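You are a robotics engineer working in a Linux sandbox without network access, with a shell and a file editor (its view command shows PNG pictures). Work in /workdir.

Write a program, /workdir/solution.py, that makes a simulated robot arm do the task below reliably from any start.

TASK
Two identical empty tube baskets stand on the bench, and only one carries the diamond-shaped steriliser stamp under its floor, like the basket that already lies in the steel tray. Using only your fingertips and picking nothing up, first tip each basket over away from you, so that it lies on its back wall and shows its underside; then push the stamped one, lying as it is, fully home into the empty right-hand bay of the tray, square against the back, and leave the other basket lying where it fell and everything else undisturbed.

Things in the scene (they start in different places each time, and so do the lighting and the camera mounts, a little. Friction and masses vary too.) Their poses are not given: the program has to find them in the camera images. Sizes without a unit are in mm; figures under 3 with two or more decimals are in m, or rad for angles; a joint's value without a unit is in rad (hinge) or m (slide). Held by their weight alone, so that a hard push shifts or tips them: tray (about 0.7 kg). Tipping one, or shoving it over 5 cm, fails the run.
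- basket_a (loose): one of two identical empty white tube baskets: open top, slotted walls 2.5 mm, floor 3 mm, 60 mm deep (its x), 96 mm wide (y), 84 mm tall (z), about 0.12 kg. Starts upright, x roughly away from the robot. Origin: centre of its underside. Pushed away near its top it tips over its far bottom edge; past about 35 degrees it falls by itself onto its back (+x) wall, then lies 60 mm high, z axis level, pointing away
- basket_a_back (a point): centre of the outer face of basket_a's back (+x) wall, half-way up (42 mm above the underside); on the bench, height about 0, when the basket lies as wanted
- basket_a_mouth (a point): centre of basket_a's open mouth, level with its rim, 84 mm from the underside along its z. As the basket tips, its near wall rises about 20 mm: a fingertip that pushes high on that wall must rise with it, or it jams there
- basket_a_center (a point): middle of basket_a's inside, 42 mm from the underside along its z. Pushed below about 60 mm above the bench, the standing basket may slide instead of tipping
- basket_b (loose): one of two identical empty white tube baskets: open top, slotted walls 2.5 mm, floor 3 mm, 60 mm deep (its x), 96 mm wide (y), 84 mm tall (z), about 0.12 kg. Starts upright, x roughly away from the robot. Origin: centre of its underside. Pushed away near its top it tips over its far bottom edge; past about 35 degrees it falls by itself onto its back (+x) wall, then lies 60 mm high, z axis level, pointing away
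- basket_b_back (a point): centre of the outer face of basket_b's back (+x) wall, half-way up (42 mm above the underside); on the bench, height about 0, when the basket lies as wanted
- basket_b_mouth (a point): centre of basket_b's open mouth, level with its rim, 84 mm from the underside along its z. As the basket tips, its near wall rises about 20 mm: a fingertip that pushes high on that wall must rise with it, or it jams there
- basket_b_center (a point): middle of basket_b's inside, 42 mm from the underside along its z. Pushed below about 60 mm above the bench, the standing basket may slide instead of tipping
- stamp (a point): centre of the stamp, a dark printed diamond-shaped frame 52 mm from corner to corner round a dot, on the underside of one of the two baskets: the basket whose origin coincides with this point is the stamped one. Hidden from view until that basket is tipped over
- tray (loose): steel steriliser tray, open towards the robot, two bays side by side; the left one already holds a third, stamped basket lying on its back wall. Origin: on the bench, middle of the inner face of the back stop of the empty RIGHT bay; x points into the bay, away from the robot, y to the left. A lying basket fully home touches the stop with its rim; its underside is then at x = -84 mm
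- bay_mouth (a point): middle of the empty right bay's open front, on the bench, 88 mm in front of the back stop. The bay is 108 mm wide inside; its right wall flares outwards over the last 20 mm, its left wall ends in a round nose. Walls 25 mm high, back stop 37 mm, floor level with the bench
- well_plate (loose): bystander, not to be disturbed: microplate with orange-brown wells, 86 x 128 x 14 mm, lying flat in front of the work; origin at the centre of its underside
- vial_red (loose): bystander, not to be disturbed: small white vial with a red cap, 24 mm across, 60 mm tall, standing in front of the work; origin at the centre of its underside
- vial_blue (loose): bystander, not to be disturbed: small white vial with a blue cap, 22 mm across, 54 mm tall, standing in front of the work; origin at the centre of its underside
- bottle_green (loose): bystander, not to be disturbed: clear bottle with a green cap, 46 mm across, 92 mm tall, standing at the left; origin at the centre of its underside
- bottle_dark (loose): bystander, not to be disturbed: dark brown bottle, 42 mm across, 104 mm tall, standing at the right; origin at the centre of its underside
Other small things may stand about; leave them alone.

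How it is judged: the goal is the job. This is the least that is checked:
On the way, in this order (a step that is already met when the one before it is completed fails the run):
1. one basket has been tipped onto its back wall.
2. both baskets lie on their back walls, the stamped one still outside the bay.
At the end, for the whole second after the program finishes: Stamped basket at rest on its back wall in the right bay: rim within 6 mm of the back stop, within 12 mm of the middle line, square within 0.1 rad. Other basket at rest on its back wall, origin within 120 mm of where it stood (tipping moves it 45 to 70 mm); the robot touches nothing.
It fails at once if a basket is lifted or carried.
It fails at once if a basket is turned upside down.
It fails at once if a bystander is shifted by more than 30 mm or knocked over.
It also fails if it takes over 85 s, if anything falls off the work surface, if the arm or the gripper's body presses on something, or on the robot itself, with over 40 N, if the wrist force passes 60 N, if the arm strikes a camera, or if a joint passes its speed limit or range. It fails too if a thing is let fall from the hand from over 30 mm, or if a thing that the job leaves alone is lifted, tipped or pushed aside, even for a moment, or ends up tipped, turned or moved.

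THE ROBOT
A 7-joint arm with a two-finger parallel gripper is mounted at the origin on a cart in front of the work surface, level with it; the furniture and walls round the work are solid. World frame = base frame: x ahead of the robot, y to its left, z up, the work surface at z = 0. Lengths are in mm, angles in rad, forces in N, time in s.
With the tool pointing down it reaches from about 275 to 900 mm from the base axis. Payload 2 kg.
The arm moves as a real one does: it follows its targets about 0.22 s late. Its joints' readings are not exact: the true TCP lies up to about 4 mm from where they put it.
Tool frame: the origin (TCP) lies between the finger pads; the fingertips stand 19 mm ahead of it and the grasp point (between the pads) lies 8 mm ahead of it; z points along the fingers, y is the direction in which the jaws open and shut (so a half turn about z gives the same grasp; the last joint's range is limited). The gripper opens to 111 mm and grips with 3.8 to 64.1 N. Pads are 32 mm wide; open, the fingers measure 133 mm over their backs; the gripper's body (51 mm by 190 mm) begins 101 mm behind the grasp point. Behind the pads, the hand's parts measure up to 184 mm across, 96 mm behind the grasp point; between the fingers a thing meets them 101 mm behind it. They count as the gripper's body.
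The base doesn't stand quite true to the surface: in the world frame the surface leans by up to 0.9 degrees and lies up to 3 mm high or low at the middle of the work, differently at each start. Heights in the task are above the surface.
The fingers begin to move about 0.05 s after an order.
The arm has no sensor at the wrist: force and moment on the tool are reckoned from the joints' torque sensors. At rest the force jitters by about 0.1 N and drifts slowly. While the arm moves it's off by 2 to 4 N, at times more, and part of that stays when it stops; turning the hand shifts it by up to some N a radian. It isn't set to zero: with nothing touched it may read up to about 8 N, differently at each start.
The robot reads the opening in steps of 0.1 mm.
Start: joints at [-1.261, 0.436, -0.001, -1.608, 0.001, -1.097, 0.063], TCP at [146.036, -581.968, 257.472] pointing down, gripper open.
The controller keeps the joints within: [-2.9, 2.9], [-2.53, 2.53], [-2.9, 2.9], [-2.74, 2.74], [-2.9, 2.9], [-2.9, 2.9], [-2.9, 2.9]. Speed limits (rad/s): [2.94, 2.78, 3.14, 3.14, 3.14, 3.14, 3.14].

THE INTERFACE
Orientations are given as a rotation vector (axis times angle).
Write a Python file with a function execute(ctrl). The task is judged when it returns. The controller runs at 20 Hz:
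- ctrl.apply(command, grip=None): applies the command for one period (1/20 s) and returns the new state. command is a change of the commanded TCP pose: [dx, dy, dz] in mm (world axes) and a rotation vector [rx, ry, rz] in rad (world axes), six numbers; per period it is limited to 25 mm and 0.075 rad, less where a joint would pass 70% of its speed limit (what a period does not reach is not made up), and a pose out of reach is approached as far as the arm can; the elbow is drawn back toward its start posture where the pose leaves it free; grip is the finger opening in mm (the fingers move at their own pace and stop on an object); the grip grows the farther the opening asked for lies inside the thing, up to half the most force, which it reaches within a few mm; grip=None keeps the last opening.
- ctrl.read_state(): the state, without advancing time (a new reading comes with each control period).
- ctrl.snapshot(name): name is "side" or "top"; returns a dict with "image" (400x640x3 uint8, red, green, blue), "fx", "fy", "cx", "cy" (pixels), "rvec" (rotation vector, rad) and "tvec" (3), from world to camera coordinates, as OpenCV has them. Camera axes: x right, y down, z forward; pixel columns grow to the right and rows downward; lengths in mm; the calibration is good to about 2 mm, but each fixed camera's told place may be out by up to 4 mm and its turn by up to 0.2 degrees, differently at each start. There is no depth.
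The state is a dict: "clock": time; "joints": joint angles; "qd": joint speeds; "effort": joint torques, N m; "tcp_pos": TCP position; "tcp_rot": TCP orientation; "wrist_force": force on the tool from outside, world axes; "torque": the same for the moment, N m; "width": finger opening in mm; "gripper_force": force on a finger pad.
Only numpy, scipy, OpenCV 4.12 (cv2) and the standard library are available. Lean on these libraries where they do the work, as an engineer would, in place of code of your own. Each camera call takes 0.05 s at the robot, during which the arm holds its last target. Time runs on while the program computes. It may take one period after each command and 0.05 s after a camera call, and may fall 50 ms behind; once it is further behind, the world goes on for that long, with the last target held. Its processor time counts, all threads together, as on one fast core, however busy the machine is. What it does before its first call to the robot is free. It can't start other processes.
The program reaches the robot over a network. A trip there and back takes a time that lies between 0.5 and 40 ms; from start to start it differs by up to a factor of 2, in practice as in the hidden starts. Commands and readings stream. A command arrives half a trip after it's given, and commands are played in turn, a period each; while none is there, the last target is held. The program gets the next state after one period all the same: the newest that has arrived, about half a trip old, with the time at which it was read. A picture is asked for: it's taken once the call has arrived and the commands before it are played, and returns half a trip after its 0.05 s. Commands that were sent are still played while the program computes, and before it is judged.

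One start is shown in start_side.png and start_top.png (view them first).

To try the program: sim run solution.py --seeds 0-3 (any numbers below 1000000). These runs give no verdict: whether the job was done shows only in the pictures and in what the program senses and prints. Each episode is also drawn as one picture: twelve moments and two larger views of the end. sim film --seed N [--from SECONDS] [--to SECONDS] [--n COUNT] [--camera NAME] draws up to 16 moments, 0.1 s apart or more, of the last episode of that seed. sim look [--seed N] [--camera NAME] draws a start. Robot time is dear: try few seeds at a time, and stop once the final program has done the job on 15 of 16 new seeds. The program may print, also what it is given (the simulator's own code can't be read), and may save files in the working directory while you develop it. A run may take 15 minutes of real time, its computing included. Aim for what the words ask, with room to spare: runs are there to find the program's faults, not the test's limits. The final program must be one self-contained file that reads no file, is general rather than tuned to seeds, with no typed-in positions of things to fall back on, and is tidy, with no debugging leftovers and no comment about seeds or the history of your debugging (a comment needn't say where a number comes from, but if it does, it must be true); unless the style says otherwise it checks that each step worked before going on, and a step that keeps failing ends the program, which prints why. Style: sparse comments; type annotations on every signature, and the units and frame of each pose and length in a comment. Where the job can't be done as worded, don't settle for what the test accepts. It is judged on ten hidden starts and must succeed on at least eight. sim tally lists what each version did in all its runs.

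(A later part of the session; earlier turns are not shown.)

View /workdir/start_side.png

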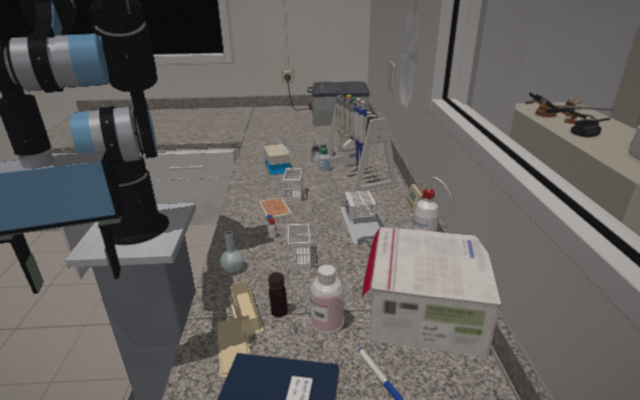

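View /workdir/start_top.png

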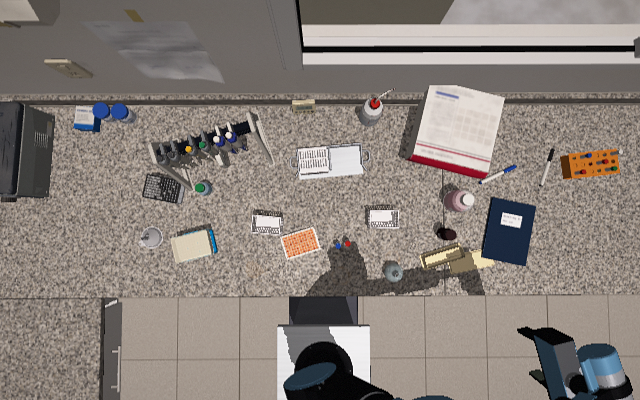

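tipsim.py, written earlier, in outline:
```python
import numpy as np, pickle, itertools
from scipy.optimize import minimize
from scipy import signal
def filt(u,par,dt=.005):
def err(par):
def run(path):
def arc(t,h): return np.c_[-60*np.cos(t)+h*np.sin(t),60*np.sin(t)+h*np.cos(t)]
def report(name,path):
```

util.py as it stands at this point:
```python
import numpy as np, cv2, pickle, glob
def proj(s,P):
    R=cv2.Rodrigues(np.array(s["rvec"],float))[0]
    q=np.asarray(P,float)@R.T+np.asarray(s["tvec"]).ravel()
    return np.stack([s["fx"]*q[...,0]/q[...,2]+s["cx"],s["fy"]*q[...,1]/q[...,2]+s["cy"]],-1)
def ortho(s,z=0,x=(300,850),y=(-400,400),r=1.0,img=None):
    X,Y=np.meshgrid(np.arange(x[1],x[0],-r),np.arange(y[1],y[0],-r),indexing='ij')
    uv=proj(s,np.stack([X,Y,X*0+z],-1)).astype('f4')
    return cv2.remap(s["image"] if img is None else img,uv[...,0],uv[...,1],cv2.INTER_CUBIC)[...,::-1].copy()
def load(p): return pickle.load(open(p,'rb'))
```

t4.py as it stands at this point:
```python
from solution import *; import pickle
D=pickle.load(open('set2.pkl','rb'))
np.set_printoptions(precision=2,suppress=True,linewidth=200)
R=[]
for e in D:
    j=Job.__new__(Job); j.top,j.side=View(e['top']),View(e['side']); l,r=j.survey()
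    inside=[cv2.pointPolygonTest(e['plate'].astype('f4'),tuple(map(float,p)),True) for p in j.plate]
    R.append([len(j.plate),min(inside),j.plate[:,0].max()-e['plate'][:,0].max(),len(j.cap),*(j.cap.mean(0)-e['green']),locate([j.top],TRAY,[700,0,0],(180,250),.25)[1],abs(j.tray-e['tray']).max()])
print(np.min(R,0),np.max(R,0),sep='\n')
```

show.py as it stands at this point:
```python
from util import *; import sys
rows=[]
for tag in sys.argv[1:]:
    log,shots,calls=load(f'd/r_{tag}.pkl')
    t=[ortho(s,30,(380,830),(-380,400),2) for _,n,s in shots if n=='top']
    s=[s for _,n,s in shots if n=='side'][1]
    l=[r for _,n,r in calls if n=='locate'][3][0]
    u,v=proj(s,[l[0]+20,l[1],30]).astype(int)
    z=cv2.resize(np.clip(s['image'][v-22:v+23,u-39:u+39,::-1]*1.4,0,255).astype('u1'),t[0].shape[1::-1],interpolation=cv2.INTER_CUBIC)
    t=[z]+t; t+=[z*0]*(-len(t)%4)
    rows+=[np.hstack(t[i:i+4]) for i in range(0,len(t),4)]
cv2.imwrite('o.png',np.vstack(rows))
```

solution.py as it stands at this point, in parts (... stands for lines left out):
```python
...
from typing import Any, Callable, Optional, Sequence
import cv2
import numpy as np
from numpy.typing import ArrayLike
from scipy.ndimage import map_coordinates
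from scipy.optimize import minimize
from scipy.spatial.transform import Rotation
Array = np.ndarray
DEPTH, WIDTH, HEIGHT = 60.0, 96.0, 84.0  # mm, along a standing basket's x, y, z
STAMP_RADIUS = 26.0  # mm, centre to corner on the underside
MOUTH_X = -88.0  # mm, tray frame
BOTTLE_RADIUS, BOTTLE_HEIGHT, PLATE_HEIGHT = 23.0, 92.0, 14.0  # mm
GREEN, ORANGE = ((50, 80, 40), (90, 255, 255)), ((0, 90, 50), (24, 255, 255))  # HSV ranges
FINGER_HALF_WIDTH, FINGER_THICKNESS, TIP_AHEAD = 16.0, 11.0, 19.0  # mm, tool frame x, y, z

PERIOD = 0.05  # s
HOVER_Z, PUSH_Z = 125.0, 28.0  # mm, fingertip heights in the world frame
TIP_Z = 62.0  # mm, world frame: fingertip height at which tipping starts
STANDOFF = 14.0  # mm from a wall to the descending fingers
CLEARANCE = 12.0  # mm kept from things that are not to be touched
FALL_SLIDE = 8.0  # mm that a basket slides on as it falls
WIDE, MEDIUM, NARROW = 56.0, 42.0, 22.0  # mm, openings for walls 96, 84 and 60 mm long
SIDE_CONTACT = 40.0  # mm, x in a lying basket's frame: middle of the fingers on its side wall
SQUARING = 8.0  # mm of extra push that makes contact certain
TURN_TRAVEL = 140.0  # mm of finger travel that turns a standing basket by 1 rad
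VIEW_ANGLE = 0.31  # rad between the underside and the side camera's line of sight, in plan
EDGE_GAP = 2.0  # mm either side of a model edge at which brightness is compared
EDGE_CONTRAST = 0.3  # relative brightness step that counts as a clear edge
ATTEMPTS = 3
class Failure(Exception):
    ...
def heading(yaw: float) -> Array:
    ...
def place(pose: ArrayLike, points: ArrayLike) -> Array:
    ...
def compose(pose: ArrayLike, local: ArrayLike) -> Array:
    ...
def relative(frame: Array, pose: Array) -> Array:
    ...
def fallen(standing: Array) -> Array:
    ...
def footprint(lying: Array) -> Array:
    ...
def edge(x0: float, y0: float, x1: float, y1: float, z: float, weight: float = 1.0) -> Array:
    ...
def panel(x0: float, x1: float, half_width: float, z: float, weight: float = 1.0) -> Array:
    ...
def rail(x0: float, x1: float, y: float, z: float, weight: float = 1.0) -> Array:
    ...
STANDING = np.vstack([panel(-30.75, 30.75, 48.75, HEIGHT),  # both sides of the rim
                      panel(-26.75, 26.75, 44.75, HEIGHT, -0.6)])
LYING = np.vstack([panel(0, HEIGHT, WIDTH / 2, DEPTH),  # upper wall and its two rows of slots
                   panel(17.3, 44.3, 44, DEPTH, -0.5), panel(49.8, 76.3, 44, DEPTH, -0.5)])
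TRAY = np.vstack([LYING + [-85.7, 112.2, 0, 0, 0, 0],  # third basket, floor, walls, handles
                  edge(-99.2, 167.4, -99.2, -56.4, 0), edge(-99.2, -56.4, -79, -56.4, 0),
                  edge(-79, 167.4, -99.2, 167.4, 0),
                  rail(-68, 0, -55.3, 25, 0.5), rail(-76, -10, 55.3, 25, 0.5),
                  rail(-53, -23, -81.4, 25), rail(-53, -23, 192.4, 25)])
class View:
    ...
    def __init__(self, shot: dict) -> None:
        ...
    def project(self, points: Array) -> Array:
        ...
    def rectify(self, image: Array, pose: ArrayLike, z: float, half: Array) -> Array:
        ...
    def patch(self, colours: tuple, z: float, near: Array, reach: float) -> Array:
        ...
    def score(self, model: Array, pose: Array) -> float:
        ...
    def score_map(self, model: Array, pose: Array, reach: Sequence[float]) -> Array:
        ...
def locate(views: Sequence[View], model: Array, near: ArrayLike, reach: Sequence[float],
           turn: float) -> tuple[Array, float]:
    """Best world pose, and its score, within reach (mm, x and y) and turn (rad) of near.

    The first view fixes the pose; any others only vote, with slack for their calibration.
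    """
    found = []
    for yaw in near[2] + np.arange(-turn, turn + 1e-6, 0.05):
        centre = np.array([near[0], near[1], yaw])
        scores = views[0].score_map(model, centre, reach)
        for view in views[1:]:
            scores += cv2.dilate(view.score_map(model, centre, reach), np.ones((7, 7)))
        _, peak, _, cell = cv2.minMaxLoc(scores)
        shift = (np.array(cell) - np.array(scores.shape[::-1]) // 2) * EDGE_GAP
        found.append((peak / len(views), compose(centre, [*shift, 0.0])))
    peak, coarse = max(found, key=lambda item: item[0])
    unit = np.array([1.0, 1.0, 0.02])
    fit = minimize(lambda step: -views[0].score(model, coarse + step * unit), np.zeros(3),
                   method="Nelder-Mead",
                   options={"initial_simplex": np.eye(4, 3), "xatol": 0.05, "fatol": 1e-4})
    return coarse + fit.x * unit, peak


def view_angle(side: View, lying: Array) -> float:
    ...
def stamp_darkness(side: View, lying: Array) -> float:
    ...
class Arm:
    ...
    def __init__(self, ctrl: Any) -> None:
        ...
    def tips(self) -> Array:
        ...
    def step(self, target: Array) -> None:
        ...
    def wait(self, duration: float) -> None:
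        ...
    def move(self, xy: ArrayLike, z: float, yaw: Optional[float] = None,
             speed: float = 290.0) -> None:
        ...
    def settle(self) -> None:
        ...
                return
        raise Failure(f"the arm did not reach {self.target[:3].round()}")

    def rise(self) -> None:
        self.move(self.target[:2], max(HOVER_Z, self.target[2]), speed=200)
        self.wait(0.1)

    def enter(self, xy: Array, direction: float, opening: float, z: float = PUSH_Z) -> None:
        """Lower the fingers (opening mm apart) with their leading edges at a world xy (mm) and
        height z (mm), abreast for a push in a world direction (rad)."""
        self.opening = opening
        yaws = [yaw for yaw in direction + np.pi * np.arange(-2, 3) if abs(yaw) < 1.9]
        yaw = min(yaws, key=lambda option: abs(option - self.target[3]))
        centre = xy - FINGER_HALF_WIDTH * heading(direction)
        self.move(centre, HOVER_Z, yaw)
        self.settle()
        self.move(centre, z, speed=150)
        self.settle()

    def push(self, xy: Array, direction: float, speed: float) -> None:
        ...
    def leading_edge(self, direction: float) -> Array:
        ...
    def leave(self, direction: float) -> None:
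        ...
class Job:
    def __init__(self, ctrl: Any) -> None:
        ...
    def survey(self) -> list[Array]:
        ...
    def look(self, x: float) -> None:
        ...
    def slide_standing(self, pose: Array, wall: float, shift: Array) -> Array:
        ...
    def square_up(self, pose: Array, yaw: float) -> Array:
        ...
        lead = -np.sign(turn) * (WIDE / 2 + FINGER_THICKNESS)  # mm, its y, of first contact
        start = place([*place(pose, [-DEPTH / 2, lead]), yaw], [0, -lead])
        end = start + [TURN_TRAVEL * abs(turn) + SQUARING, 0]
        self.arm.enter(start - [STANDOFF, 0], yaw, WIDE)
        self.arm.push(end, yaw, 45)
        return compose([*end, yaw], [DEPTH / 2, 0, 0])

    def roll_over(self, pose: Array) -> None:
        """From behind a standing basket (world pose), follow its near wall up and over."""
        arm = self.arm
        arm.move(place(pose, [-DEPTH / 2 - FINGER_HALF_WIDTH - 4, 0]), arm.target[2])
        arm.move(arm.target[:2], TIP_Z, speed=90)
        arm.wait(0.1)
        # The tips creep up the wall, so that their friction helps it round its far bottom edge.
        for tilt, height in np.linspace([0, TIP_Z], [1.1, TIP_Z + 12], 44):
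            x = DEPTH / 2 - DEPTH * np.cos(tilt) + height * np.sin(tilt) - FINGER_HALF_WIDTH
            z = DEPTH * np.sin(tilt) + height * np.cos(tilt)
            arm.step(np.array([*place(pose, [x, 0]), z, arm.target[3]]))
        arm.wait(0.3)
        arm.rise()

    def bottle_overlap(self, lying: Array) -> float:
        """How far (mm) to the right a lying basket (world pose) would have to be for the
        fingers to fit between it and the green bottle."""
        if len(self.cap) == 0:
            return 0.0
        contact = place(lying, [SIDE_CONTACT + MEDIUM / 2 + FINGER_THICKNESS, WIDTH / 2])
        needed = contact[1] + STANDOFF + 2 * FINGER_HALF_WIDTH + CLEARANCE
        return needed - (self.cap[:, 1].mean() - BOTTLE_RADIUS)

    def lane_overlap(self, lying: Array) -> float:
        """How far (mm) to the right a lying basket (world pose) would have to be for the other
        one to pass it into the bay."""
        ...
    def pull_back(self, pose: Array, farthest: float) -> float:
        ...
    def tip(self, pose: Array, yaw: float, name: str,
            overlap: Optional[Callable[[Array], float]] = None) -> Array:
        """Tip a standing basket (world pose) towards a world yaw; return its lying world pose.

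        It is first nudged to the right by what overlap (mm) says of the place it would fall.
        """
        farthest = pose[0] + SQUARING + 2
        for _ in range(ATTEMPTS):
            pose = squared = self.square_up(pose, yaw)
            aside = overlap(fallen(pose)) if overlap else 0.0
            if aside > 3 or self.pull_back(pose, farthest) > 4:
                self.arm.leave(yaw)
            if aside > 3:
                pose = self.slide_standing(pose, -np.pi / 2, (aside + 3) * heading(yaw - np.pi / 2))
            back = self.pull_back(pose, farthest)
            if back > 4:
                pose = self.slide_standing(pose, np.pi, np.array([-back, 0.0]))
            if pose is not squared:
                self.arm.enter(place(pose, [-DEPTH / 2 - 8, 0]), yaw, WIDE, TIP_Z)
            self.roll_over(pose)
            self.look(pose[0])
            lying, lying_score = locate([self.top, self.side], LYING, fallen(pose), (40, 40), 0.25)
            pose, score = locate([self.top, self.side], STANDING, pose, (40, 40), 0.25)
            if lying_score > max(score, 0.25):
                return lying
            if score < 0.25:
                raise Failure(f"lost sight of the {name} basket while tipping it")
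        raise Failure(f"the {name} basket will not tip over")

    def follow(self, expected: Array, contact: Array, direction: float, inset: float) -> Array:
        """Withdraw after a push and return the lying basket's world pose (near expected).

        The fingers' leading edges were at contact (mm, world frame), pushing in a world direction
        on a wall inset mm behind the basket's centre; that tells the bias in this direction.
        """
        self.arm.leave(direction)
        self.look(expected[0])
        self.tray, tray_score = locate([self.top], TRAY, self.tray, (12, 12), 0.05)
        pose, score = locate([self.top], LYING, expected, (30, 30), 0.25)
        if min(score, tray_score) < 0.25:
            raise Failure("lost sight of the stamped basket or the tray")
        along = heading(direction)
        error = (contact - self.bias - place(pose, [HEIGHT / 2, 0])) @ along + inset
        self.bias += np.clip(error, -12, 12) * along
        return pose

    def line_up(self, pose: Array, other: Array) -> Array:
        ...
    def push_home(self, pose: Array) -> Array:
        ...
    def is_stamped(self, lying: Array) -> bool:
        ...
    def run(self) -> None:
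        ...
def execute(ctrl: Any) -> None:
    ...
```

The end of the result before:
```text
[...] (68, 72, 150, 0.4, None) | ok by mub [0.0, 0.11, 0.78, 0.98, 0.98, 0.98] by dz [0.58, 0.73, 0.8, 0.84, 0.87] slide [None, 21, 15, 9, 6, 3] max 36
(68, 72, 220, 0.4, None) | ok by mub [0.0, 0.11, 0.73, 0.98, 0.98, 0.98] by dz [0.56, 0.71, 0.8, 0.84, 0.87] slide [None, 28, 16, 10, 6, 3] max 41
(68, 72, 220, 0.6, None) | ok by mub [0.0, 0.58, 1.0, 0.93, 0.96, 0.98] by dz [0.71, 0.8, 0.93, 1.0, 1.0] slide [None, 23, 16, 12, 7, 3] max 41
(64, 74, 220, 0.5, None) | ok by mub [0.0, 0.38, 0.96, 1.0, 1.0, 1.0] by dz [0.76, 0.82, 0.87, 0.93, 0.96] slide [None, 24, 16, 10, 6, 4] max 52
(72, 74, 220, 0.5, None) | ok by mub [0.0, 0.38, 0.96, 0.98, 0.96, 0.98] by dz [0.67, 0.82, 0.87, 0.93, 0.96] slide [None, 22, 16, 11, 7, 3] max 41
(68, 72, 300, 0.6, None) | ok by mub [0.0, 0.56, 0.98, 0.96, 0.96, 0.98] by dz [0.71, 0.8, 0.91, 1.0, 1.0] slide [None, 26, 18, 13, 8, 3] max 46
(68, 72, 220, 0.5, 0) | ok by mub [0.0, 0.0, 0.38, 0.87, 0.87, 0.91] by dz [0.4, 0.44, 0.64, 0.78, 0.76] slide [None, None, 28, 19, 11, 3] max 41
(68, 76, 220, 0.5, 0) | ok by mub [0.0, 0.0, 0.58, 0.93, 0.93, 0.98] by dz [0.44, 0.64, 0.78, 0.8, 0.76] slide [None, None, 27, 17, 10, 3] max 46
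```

```bash
cd /workdir; cat > opt.py <<'E'
import tipsim as T, numpy as np, itertools, multiprocessing as mp
np.set_printoptions(legacy='1.25')
cases=np.array(list(itertools.product([.18,.21,.24,.28,.35,.5,.7],[.7,1.1],[-7,-3.5,0,3.5,7],[-3,3])))
T.mub,T.muf,T.dz,T.dx=cases.T
def path(p):
    h0,h1,V,n,ft,s,slow,lead=p; n=int(n)
    w=V/h0; t=[0]
    while t[-1]<1.05: t.append(t[-1]+.05*(w if t[-1]<ft else slow))
    t=np.array(t);A=T.arc(t,h0+(h1-h0)*t/1.05)
    P=np.vstack([A[0]-np.outer(np.arange(n,0,-1)*V*.05,[1,s]),A])
    v=np.vstack([[0,0],np.diff(P,axis=0)])/.05
    return P+lead*v
def f(p):
    P=path(p)
    if np.linalg.norm(np.diff(P,axis=0),axis=1).max()>23 or P[0,1]<27: return -1,p,None
    ok,sl,hm=T.run(P)
    return ok.mean()-.004*sl[ok].mean() if ok.any() else -1,p,([round(ok[T.mub==u].mean(),2) for u in np.unique(T.mub)],[round(np.median(sl[(T.mub==u)&ok])) if ok[T.mub==u].any() else None for u in np.unique(T.mub)])
lo=np.array([50,60,120,2,.3,.5,.7,0]);hi=np.array([76,84,330,5.99,1.1,1.6,2.5,.001])
rng=np.random.default_rng(0)
with mp.Pool(4) as pool:
    R=pool.map(f,lo+(hi-lo)*rng.random((200,8)))
    for it in range(3):
        R.sort(key=lambda r:-r[0]);E=np.array([r[1] for r in R[:12]])
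        R+=pool.map(f,np.clip(E.mean(0)+1.3*E.std(0)*rng.standard_normal((80,8)),lo,hi))
R.sort(key=lambda r:-r[0])
for r in R[:12]: print(round(r[0],3),r[1].round(2).tolist(),r[2])
E
OMP_NUM_THREADS=1 python3 opt.py
```

```text
[0.1284759  0.1045432  0.00174465] 5.260026634360995
0.894 [65.05, 83.41, 266.44, 2.41, 0.96, 1.17, 1.73, 0.0] ([0.75, 1.0, 1.0, 1.0, 1.0, 1.0, 1.0], [34, 27, 20, 15, 11, 6, 4])
0.891 [68.89, 84.0, 267.33, 2.41, 0.81, 1.16, 1.46, 0.0] ([0.7, 1.0, 1.0, 1.0, 1.0, 1.0, 1.0], [34, 26, 20, 14, 10, 6, 4])
0.888 [72.85, 83.78, 256.4, 2.0, 0.75, 1.38, 1.52, 0.0] ([0.65, 1.0, 1.0, 1.0, 1.0, 1.0, 1.0], [33, 25, 19, 14, 10, 5, 4])
0.887 [71.72, 83.81, 254.73, 2.37, 0.75, 1.48, 2.36, 0.0] ([0.65, 1.0, 1.0, 1.0, 1.0, 1.0, 1.0], [34, 25, 18, 14, 10, 6, 4])
0.885 [75.7, 82.58, 287.96, 3.26, 0.67, 1.11, 2.15, 0.0] ([0.7, 0.95, 1.0, 1.0, 1.0, 1.0, 1.0], [32, 24, 19, 16, 11, 6, 4])
0.884 [70.3, 84.0, 258.5, 3.84, 0.86, 1.1, 1.94, 0.0] ([0.65, 1.0, 1.0, 1.0, 1.0, 1.0, 1.0], [35, 26, 20, 15, 10, 6, 4])
0.883 [69.83, 83.57, 264.54, 2.55, 0.83, 1.08, 1.4, 0.0] ([0.65, 1.0, 1.0, 1.0, 1.0, 1.0, 1.0], [36, 28, 20, 15, 10, 6, 4])
0.881 [64.59, 84.0, 257.26, 2.07, 0.85, 1.37, 1.77, 0.0] ([0.7, 0.95, 1.0, 1.0, 1.0, 1.0, 1.0], [37, 29, 21, 15, 10, 6, 4])
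0.879 [67.71, 82.56, 252.11, 2.9, 0.75, 1.35, 1.98, 0.0] ([0.65, 0.95, 1.0, 1.0, 1.0, 1.0, 1.0], [33, 26, 19, 14, 10, 6, 4])
0.878 [70.04, 82.68, 265.81, 2.86, 0.91, 1.25, 1.92, 0.0] ([0.6, 1.0, 1.0, 1.0, 1.0, 1.0, 1.0], [36, 26, 20, 15, 10, 6, 3])
0.878 [76.0, 84.0, 256.31, 2.31, 0.81, 1.41, 1.75, 0.0] ([0.55, 1.0, 1.0, 1.0, 1.0, 1.0, 1.0], [31, 22, 17, 13, 9, 5, 3])
0.875 [62.85, 83.48, 250.84, 2.67, 0.83, 1.24, 1.58, 0.0] ([0.65, 0.95, 1.0, 1.0, 1.0, 1.0, 1.0], [38, 29, 21, 15, 10, 6, 4])
```

```bash
cd /workdir; python3 - <<'E'
s=open('opt.py').read()
i=s.index('def path');j=s.index('def f(')
s=s[:i]+'''def path(p):
    g,z0,x1,z1,V,x2,z2,V2=p
    K=np.array([[-g,z0],[x1,z1],[x2,z2]])-[60,0]
    n1=int(np.ceil(np.linalg.norm(K[1]-K[0])/V*20));n2=int(np.ceil(np.linalg.norm(K[2]-K[1])/V2*20))
    return np.vstack([np.linspace(K[0],K[1],n1+1),np.linspace(K[1],K[2],n2+1)[1:]])
'''+s[j:]
s=s.replace("lo=np.array([50,60,120,2,.3,.5,.7,0]);hi=np.array([76,84,330,5.99,1.1,1.6,2.5,.001])","lo=np.array([8,28,15,85,200,75,85,80]);hi=np.array([40,65,65,115,440,100,102,350])").replace("range(3)","range(5)").replace(".round(2)",".round()")
open('opt2.py','w').write(s)
E
OMP_NUM_THREADS=1 python3 opt2.py
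```

```text
[0.1284759  0.1045432  0.00174465] 5.260026634360995
0.893 [36.0, 31.0, 19.0, 95.0, 440.0, 100.0, 101.0, 342.0] ([0.7, 1.0, 1.0, 1.0, 1.0, 1.0, 1.0], [30, 24, 20, 16, 11, 6, 4])
0.875 [34.0, 29.0, 18.0, 91.0, 433.0, 100.0, 99.0, 350.0] ([0.6, 1.0, 1.0, 1.0, 1.0, 1.0, 1.0], [30, 26, 21, 18, 12, 6, 4])
0.863 [29.0, 28.0, 18.0, 92.0, 436.0, 99.0, 101.0, 338.0] ([0.5, 0.95, 1.0, 1.0, 1.0, 1.0, 1.0], [29, 24, 18, 14, 9, 5, 3])
0.86 [28.0, 38.0, 18.0, 95.0, 440.0, 96.0, 101.0, 336.0] ([0.5, 0.95, 1.0, 1.0, 1.0, 1.0, 1.0], [28, 25, 21, 16, 10, 6, 3])
0.856 [28.0, 40.0, 21.0, 95.0, 435.0, 99.0, 99.0, 343.0] ([0.5, 0.95, 1.0, 1.0, 1.0, 1.0, 1.0], [31, 27, 22, 16, 10, 5, 4])
0.855 [28.0, 30.0, 17.0, 89.0, 440.0, 100.0, 99.0, 350.0] ([0.5, 0.95, 1.0, 1.0, 1.0, 1.0, 1.0], [32, 26, 21, 17, 11, 6, 4])
0.854 [28.0, 36.0, 15.0, 90.0, 418.0, 98.0, 100.0, 350.0] ([0.45, 1.0, 1.0, 1.0, 1.0, 1.0, 1.0], [30, 27, 22, 19, 13, 6, 4])
0.852 [23.0, 34.0, 15.0, 89.0, 412.0, 100.0, 98.0, 350.0] ([0.55, 0.9, 1.0, 1.0, 1.0, 1.0, 1.0], [32, 28, 23, 18, 13, 6, 4])
0.852 [36.0, 29.0, 19.0, 91.0, 426.0, 100.0, 98.0, 345.0] ([0.5, 0.95, 1.0, 1.0, 1.0, 1.0, 1.0], [32, 27, 23, 19, 13, 6, 4])
0.852 [26.0, 28.0, 17.0, 90.0, 396.0, 100.0, 99.0, 335.0] ([0.5, 0.9, 1.0, 1.0, 1.0, 1.0, 1.0], [33, 25, 20, 15, 10, 6, 3])
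0.851 [28.0, 31.0, 18.0, 92.0, 440.0, 100.0, 97.0, 330.0] ([0.55, 0.9, 1.0, 1.0, 1.0, 1.0, 1.0], [33, 29, 24, 18, 11, 6, 4])
0.851 [34.0, 36.0, 18.0, 91.0, 372.0, 97.0, 102.0, 338.0] ([0.45, 0.95, 1.0, 1.0, 1.0, 1.0, 1.0], [29, 25, 21, 17, 12, 6, 3])
```

```bash
cd /workdir; cat > t5.py <<'E'
import tipsim as T, numpy as np
np.set_printoptions(legacy='1.25')
for h0,h1,tilts,st in [(70,83,np.linspace(0,1.1,7),(26,32)),(70,83,np.r_[np.linspace(0,.9,6),1,1.1],(26,32)),(70,81,np.r_[np.linspace(0,.9,6),1,1.1],(26,32))]:
    A=T.arc(tilts,h0+(h1-h0)*tilts/1.1); P=np.vstack([A[0]-np.outer([1,.5],st),A])
    print(np.linalg.norm(np.diff(P,axis=0),axis=1).round())
    for par in ([.13,.105,.002],[.1,.08,.05],[.1,.14,.002],[.15,.07,.002]):
        T.PAR=par; T.report(par,P)
E
python3 t5.py; cat > t6.py <<'E'
from solution import *; from util import *
np.set_printoptions(precision=2,suppress=True)
_,sh,_=load('d/r_768_41.pkl'); T,S=View(sh[0][2]),View(sh[1][2])
for y in(-167,-187):
    print(locate([T],STANDING,[514,y,0],(6,6),.05),locate([S],STANDING,[514,y,0],(12,12),.05))
cv2.imwrite('o.png',np.hstack([ortho(s[2],84,(450,580),(-280,-100),.25) for s in sh[:2]]))
E
python3 t6.py
```

View /workdir/o.png

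```text
[0.1284759  0.1045432  0.00174465] 5.260026634360995
[21. 21. 18. 19. 19. 19. 20. 20.]
[0.13, 0.105, 0.002] | ok by mub [0.78, 1.0, 1.0, 1.0, 1.0, 1.0] by dz [1.0, 1.0, 1.0, 1.0, 1.0] slide [31, 21, 15, 10, 6, 4] max 55
[0.1, 0.08, 0.05] | ok by mub [0.84, 1.0, 1.0, 1.0, 1.0, 1.0] by dz [1.0, 1.0, 1.0, 1.0, 1.0] slide [30, 20, 15, 10, 6, 4] max 59
[0.1, 0.14, 0.002] | ok by mub [0.4, 0.91, 0.98, 1.0, 1.0, 1.0] by dz [0.91, 0.98, 1.0, 1.0, 1.0] slide [35, 25, 18, 12, 7, 4] max 56
[0.15, 0.07, 0.002] | ok by mub [1.0, 1.0, 1.0, 1.0, 1.0, 1.0] by dz [1.0, 1.0, 1.0, 1.0, 1.0] slide [29, 19, 14, 10, 6, 4] max 74
[21. 21. 18. 18. 19. 19. 19. 11. 11.]
[0.13, 0.105, 0.002] | ok by mub [0.8, 1.0, 1.0, 1.0, 1.0, 1.0] by dz [1.0, 1.0, 1.0, 1.0, 1.0] slide [28, 20, 14, 10, 6, 4] max 59
[0.1, 0.08, 0.05] | ok by mub [0.84, 1.0, 1.0, 1.0, 1.0, 1.0] by dz [1.0, 1.0, 1.0, 1.0, 1.0] slide [29, 20, 14, 10, 6, 4] max 57
[0.1, 0.14, 0.002] | ok by mub [0.56, 0.98, 1.0, 1.0, 1.0, 1.0] by dz [0.98, 1.0, 1.0, 1.0, 1.0] slide [34, 25, 16, 11, 7, 4] max 59
[0.15, 0.07, 0.002] | ok by mub [0.98, 1.0, 1.0, 1.0, 1.0, 1.0] by dz [1.0, 1.0, 1.0, 1.0, 1.0] slide [28, 19, 14, 10, 6, 4] max 67
[21. 21. 18. 18. 18. 19. 19. 11. 11.]
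[0.13, 0.105, 0.002] | ok by mub [0.73, 1.0, 1.0, 1.0, 1.0, 1.0] by dz [1.0, 1.0, 1.0, 1.0, 1.0] slide [31, 21, 14, 10, 6, 4] max 56
[0.1, 0.08, 0.05] | ok by mub [0.73, 1.0, 1.0, 1.0, 1.0, 1.0] by dz [1.0, 1.0, 1.0, 1.0, 1.0] slide [30, 20, 14, 10, 6, 4] max 51
[0.1, 0.14, 0.002] | ok by mub [0.42, 0.96, 0.98, 1.0, 1.0, 1.0] by dz [0.93, 1.0, 1.0, 1.0, 1.0] slide [34, 26, 18, 12, 7, 4] max 55
[0.15, 0.07, 0.002] | ok by mub [0.93, 1.0, 1.0, 1.0, 1.0, 1.0] by dz [1.0, 1.0, 1.0, 1.0, 1.0] slide [28, 19, 14, 10, 6, 4] max 61
(array([ 514.1 , -167.11,    0.05]), 0.26927490234375) (array([ 507.68, -168.79,    0.01]), 0.48787304560343425)
(array([ 515.93, -186.79,    0.07]), 0.3531004269917806) (array([ 507.72, -168.8 ,    0.01]), 0.2694168408711751)
```

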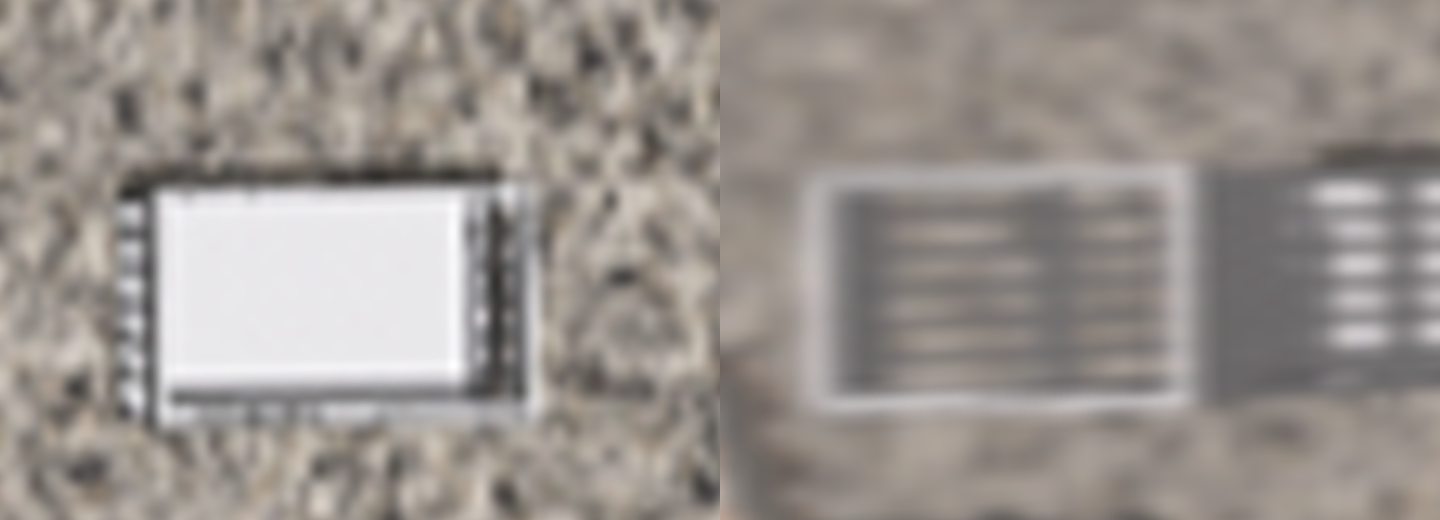

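```bash
cd /workdir; python3 - <<'E'
s=open('solution.py').read()
def rep(a,b):
    global s
    assert s.count(a)==1,a
    s=s.replace(a,b)
def between(a,b,new):
    global s
    i=s.index(a); j=s.index(b,i); s=s[:i]+new+s[j:]
rep("np.ones((7, 7)))","np.ones((25, 15)))")
rep("TIP_Z = 62.0  # mm, world frame: fingertip height at which tipping starts\n",
"RUN_UP = np.array([26.0, 32.0])  # mm behind and below first contact that a tipping stroke starts\nTIP_LOW, TIP_HIGH = 70.0, 83.0  # mm up the near wall: where that stroke aims, first and last\n")
rep("FALL_SLIDE = 8.0","FALL_SLIDE = 14.0")
between("    def roll_over","    def bottle_overlap",'''    def roll_over(self, pose: Array) -> None:
        """From behind a standing basket (world pose), sweep its near wall up and over.

        On a slippery bench a slow push only slides the basket, so the stroke is brisk, and it
        climbs the wall a little so that the fingers' friction lifts it.
        """
        arm = self.arm
        tilt = np.append(np.linspace(0, 0.9, 6), [1.0, 1.1])
        height = np.interp(tilt, [0, tilt[-1]], [TIP_LOW, TIP_HIGH])
        arc = np.column_stack([  # mm, x and z in the basket's frame, about its far bottom edge
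            DEPTH / 2 - DEPTH * np.cos(tilt) + height * np.sin(tilt) - FINGER_HALF_WIDTH,
            DEPTH * np.sin(tilt) + height * np.cos(tilt)])
        x, z = arc[0] - RUN_UP
        arm.move(place(pose, [x, 0]), z, speed=90)
        arm.wait(0.3)
        for x, z in [arc[0] - RUN_UP / 2, *arc]:
            arm.step(np.array([*place(pose, [x, 0]), z, arm.target[3]]))
        arm.wait(0.6)
        arm.rise()

''')
rep("self.arm.enter(place(pose, [-DEPTH / 2 - 8, 0]), yaw, WIDE, TIP_Z)","self.arm.enter(place(pose, [-DEPTH / 2 - RUN_UP[0], 0]), yaw, WIDE)")
rep(", opening: float, z: float = PUSH_Z) -> None:",", opening: float) -> None:")
between('"""Lower the fingers','        self.opening = opening','''"""Lower the fingers (opening mm apart) with their leading edges at a world xy (mm),
        abreast for a push in a world direction (rad)."""
''')
rep("self.move(centre, z, speed=150)","self.move(centre, PUSH_Z, speed=150)")
rep("fallen(pose), (40, 40), 0.25)","fallen(pose), (50, 40), 0.25)")
rep("STANDING, pose, (40, 40), 0.25)","STANDING, pose + [40, 0, 0],\n                                 (70, 40), 0.25)")
rep('''        self.tray, tray_score = locate([self.top], TRAY, self.tray, (12, 12), 0.05)
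''','''        tray, tray_score = locate([self.top], TRAY, self.tray, (12, 12), 0.05)
        if self.top.score(TRAY, self.tray) < 0.7 * tray_score:  # it has been shifted
            self.tray = tray
''')
open('solution.py','w').write(s)
E
cat > t7.py <<'E'
from solution import *; from util import *
np.set_printoptions(precision=2,suppress=True,linewidth=200)
D=load('set2.pkl'); C=[(View(e['top']),e[k]) for e in D for k in('left','right')]
_,sh,_=load('d/r_768_41.pkl'); C.append((View(sh[0][2]),np.array([516,-186.8,.07])))
for w in(0,.3,.6,1):
    M=np.vstack([STANDING,panel(-27.5,27.5,45.5,3,w)]); r=[]
    for T,p in C:
        S=np.max([T.score_map(M,np.array([p[0],p[1],a]),(30,40)) for a in np.arange(-.35,.36,.05)+0],0)
        j,i=np.indices(S.shape); near=np.hypot(j-20,i-15)<=2.5
        r.append([S[near].max(),S[~near].max()])
    r=np.array(r);print(w,np.sort(r[:,1]/r[:,0])[-8:],r[-1],r[:,0].min())
E
python3 t7.py
```

```text
0 [0.78 0.78 0.79 0.82 0.85 0.86 0.89 1.3 ] [0.35 0.46] 0.3522116343180339
0.3 [0.74 0.74 0.74 0.74 0.79 0.8  0.8  1.5 ] [0.29 0.43] 0.28957011335987165
0.6 [0.73 0.75 0.77 0.77 0.78 0.78 0.85 1.72] [0.24 0.42] 0.23633330476050285
1 [0.77 0.79 0.8  0.81 0.82 0.83 0.85 2.  ] [0.2 0.4] 0.2013242244720459
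```

```bash
cd /workdir; python3 t4.py; cat solution.py hook.py > dev.py; (sim run dev.py --seeds 107-109; sim run dev.py --seeds 111) > log1.txt; grep -v "1 LYING\|drawn\|pull_back\|view_angle" log1.txt | cut -c1-190; python3 show.py $(grep tag log1.txt | awk '{print $2}')
```

View /workdir/o.png

```text
[1651.      4.07  -12.32  149.      1.74    1.42    0.38    0.  ]
[1914.      8.17   -6.17  203.      2.61    3.82    0.67    0.  ]
seed 107: ran (47.68 s, 0.18 s of it while the program computed)
  peaks (forces smoothed over 0.04 s; joint_speed as a share of its limit): {'wrist_N': 2.42, 'joint_speed': 0.34}
  printed:
    0.0 locate 1 TRAY near [700   0   0] -> [785.95 -67.06  -0.09] 0.55
    0.0 locate 2 STANDING near [525.95 200.     0.  ] -> [514.22 187.96  -0.01] 0.40
    0.0 locate 2 STANDING near [ 525.95 -200.      0.  ] -> [ 504.77 -218.      0.08] 0.47
    6.0 square_up [514.22 187.96  -0.01] 0.28953704426751564 -> [551.84 195.34   0.29] 
    6.0 bottle_overlap [594.01 207.9    0.29] -> -33.20003118590847 
    10.8 slide_standing [551.84 195.34   0.29] 3.141592653589793 [-27.61   0.  ] -> [524.22 195.34   0.29] 
    15.4 locate 2 LYING near [566.39 207.9    0.29] -> [562.69 202.07   0.29] 0.54
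    15.4 locate 2 STANDING near [564.22 195.34   0.29] -> [611.32 212.51   0.3 ] 0.22
    15.4 stamp_darkness [562.69 202.07   0.29] -> 0.3660556 
    18.7 square_up [ 504.77 -218.      0.08] 0.05 -> [ 516.11 -219.06    0.05] 
    18.7 lane_overlap [ 560.06 -216.86    0.05] -> -37.925779733473405 
    21.7 locate 2 LYING near [ 560.06 -216.86    0.05] -> [ 556.96 -216.56    0.04] 0.55
    21.7 locate 2 STANDING near [ 556.11 -219.06    0.05] -> [ 589.47 -211.7     0.07] 0.23
    31.5 locate 1 TRAY near [785.95 -67.06  -0.09] -> [785.79 -67.1   -0.09] 0.55
    31.5 follow [570.69 -48.14  -0.09] [614.99  -1.37] -1.6584815548346192 48.0 -> [568.6  -49.91  -0.09] rel [-218.02   -1.95   -0.  ] bias [0.39 4.42]
    40.3 locate 1 TRAY near [785.95 -67.06  -0.09] -> [785.11 -67.26  -0.1 ] 0.55
    40.3 follow [692.31 -58.83  -0.09] [692.29 -54.43] -0.0876852280397226 42.0 -> [693.39 -59.26  -0.09] rel [-92.89  -0.34  -0.  ] bias [-1.13  4.55]
    46.2 locate 1 TRAY near [785.95 -67.06  -0.09] -> [788.3  -66.87  -0.08] 0.53
    46.2 follow [702.27 -59.71  -0.09] [701.71 -55.6 ] -0.0876852280397226 42.0 -> [702.73 -59.78  -0.09] rel [-83.54  -0.03  -0.  ] bias [-0.99  4.54]
    The left basket is home: -0.5 mm from the stop, -0.0 mm off the middle line, turned -0.005 rad.
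    tag 785_67
seed 108: ran (53.9 s, 0.3 s of it while the program computed)
  peaks (forces smoothed over 0.04 s; joint_speed as a share of its limit): {'wrist_N': 2.34, 'joint_speed': 0.33}
  printed:
    0.0 locate 1 TRAY near [700   0   0] -> [782.78 -32.4   -0.09] 0.66
    0.0 locate 2 STANDING near [522.78 200.     0.  ] -> [495.12 209.06   0.02] 0.38
    0.0 locate 2 STANDING near [ 522.78 -200.      0.  ] -> [ 502.63 -205.94    0.2 ] 0.54
    6.0 square_up [495.12 209.06   0.02] 0.289855046417525 -> [528.87 215.3    0.29] 
    6.0 bottle_overlap [571.03 227.87   0.29] -> -30.867627338723594 
    10.6 slide_standing [528.87 215.3    0.29] 3.141592653589793 [-23.75   0.  ] -> [505.12 215.3    0.29] 
    15.2 locate 2 LYING near [547.28 227.87   0.29] -> [542.38 224.43   0.29] 0.58
    15.2 locate 2 STANDING near [545.12 215.3    0.29] -> [572.71 229.79   0.3 ] 0.30
    15.2 stamp_darkness [542.38 224.43   0.29] -> 0.30173287 
    18.9 square_up [ 502.63 -205.94    0.2 ] 0.05 -> [ 525.92 -210.97    0.05] 
    18.9 lane_overlap [ 569.87 -208.77    0.05] -> -63.851282131878804 
    23.2 slide_standing [ 525.92 -210.97    0.05] 3.141592653589793 [-13.3   0. ] -> [ 512.63 -210.97    0.05] 
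    27.9 locate 2 LYING near [ 556.57 -208.77    0.05] -> [ 550.35 -208.58    0.04] 0.63
    27.9 locate 2 STANDING near [ 552.63 -210.97    0.05] -> [ 581.89 -203.37    0.03] 0.27
    37.4 locate 1 TRAY near [782.78 -32.4   -0.09] -> [782.75 -32.42  -0.09] 0.66
    37.4 follow [550.38 -10.82  -0.09] [595.19  35.28] -1.663375513041969 48.0 -> [548.4  -13.75  -0.1 ] rel [-235.1   -3.1   -0. ] bias [0.49 5.32]
    46.6 locate 1 TRAY near [782.78 -32.4   -0.09] -> [782.56 -32.55  -0.09] 0.63
    46.6 follow [689.18 -23.71  -0.09] [689.37 -18.77] -0.09257918624707236 42.0 -> [690.29 -24.99  -0.1 ] rel [-92.78  -1.17  -0.01] bias [-0.99  5.46]
    52.5 locate 1 TRAY near [782.78 -32.4   -0.09] -> [783.7  -32.7   -0.09] 0.63
    52.5 follow [699.14 -24.63  -0.09] [698.56 -20.82] -0.09257918624707236 42.0 -> [699.36 -26.12  -0.09] rel [-83.64  -1.46   0.  ] bias [-0.78  5.44]
    The left basket is home: -0.4 mm from the stop, -1.5 mm off the middle line, turned 0.005 rad.
    tag 782_32
seed 109: ran (46.86 s, 0.19 s of it while the program computed)
  peaks (forces smoothed over 0.04 s; joint_speed as a share of its limit): {'wrist_N': 2.4, 'joint_speed': 0.33}
  printed:
    0.0 locate 1 TRAY near [700   0   0] -> [768.09 -41.39  -0.04] 0.54
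    0.0 locate 2 STANDING near [508.09 200.     0.  ] -> [505.51 185.43   0.01] 0.53
    0.0 locate 2 STANDING near [ 508.09 -200.      0.  ] -> [ 503.19 -187.27    0.02] 0.46
    5.9 square_up [505.51 185.43   0.01] 0.30238297244591916 -> [541.85 192.3    0.3 ] 
    5.9 bottle_overlap [583.86 205.4    0.3 ] -> -37.280644566797264 
    10.6 slide_standing [541.85 192.3    0.3 ] 3.141592653589793 [-26.34   0.  ] -> [515.51 192.3    0.3 ] 
    15.2 locate 2 LYING near [557.51 205.4    0.3 ] -> [548.35 199.6    0.31] 0.56
    15.2 locate 2 STANDING near [555.51 192.3    0.3 ] -> [578.86 205.1    0.31] 0.25
    15.2 stamp_darkness [548.35 199.6    0.31] -> 0.30364943 
    18.3 square_up [ 503.19 -187.27    0.02] 0.016878563098603874 -> [ 511.19 -187.27    0.02] 
    18.3 lane_overlap [ 555.19 -186.53    0.02] -> -28.612868645300026 
    21.3 locate 2 LYING near [ 555.19 -186.53    0.02] -> [ 547.59 -186.3     0.01] 0.59
    21.3 locate 2 STANDING near [ 551.19 -187.27    0.02] -> [ 579.73 -181.13    0.02] 0.31
    30.9 locate 1 TRAY near [768.09 -41.39  -0.04] -> [768.21 -41.32  -0.04] 0.56
    30.9 follow [556.35 -33.29  -0.04] [598.27  15.54] -1.6090583010519925 48.0 -> [555.19 -39.35  -0.03] rel [-212.83   -6.1     0.  ] bias [0.32 8.35]
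    39.4 locate 1 TRAY near [768.09 -41.39  -0.04] -> [767.29 -41.44  -0.04] 0.53
    39.4 follow [674.16 -37.8   -0.04] [674.  -29.5] -0.03826197425709606 42.0 -> [672.49 -38.97  -0.02] rel [-95.62  -1.23   0.01] bias [1.46 8.3 ]
    45.4 locate 1 TRAY near [768.09 -41.39  -0.04] -> [768.13 -41.23  -0.04] 0.56
    45.4 follow [684.15 -38.18  -0.04] [685.74 -31.16] -0.03826197425709606 42.0 -> [683.78 -38.94  -0.05] rel [-84.35  -0.78  -0.01] bias [1.99 8.28]
    The left basket is home: 0.3 mm from the stop, -0.8 mm off the middle line, turned -0.008 rad.
    tag 768_41
3 run
seed 111: ran (46.85 s, 0.22 s of it while the program computed)
  peaks (forces smoothed over 0.04 s; joint_speed as a share of its limit): {'wrist_N': 2.41, 'joint_speed': 0.34}
  printed:
    0.0 locate 1 TRAY near [700   0   0] -> [758.82 -86.62   0.04] 0.50
    0.0 locate 2 STANDING near [498.82 200.     0.  ] -> [515.88 183.87   0.2 ] 0.54
    0.0 locate 2 STANDING near [ 498.82 -200.      0.  ] -> [ 493.89 -226.88    0.09] 0.66
    5.4 square_up [515.88 183.87   0.2 ] 0.2879720803893465 -> [532.1  185.57   0.29] 
    5.4 bottle_overlap [574.29 198.07   0.29] -> -46.928523665045816 
    9.9 slide_standing [532.1  185.57   0.29] 3.141592653589793 [-19.4   0. ] -> [512.7  185.57   0.29] 
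    14.6 locate 2 LYING near [554.89 198.07   0.29] -> [551.04 193.     0.29] 0.42
    14.6 locate 2 STANDING near [552.7  185.57   0.29] -> [601.36 202.27   0.28] 0.20
    14.6 stamp_darkness [551.04 193.     0.29] -> 0.32003027 
    17.9 square_up [ 493.89 -226.88    0.09] 0.05 -> [ 505.87 -228.14    0.05] 
    17.9 lane_overlap [ 549.81 -225.94    0.05] -> -10.418969053985734 
    21.0 locate 2 LYING near [ 549.81 -225.94    0.05] -> [ 546.01 -226.48    0.03] 0.54
    21.0 locate 2 STANDING near [ 545.87 -228.14    0.05] -> [ 578.66 -220.82    0.05] 0.25
    31.3 locate 1 TRAY near [758.82 -86.62   0.04] -> [758.8  -86.8    0.03] 0.44
    31.3 follow [559.04 -94.     0.04] [597.19 -42.5 ] -1.5338679711599097 48.0 -> [557.61 -96.9    0.03] rel [-201.45   -2.84   -0.  ] bias [-0.19  5.04]
    39.6 locate 1 TRAY near [758.82 -86.62   0.04] -> [758.39 -86.32   0.03] 0.39
    39.6 follow [664.88 -90.09   0.04] [664.37 -85.52] 0.03692835563498696 42.0 -> [664.92 -83.78   0.02] rel [-93.73   6.3   -0.01] bias [-0.8   5.01]
    45.4 locate 1 TRAY near [758.82 -86.62   0.04] -> [759.2  -85.75   0.04] 0.39
    45.4 follow [674.87 -89.72   0.04] [674.09 -78.89] 0.03692835563498696 42.0 -> [674.67 -92.36   0.03] rel [-84.3   -2.63  -0.  ] bias [-0.27  5.03]
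    The left basket is home: 0.3 mm from the stop, -2.6 mm off the middle line, turned -0.004 rad.
    tag 758_86
1 run
```

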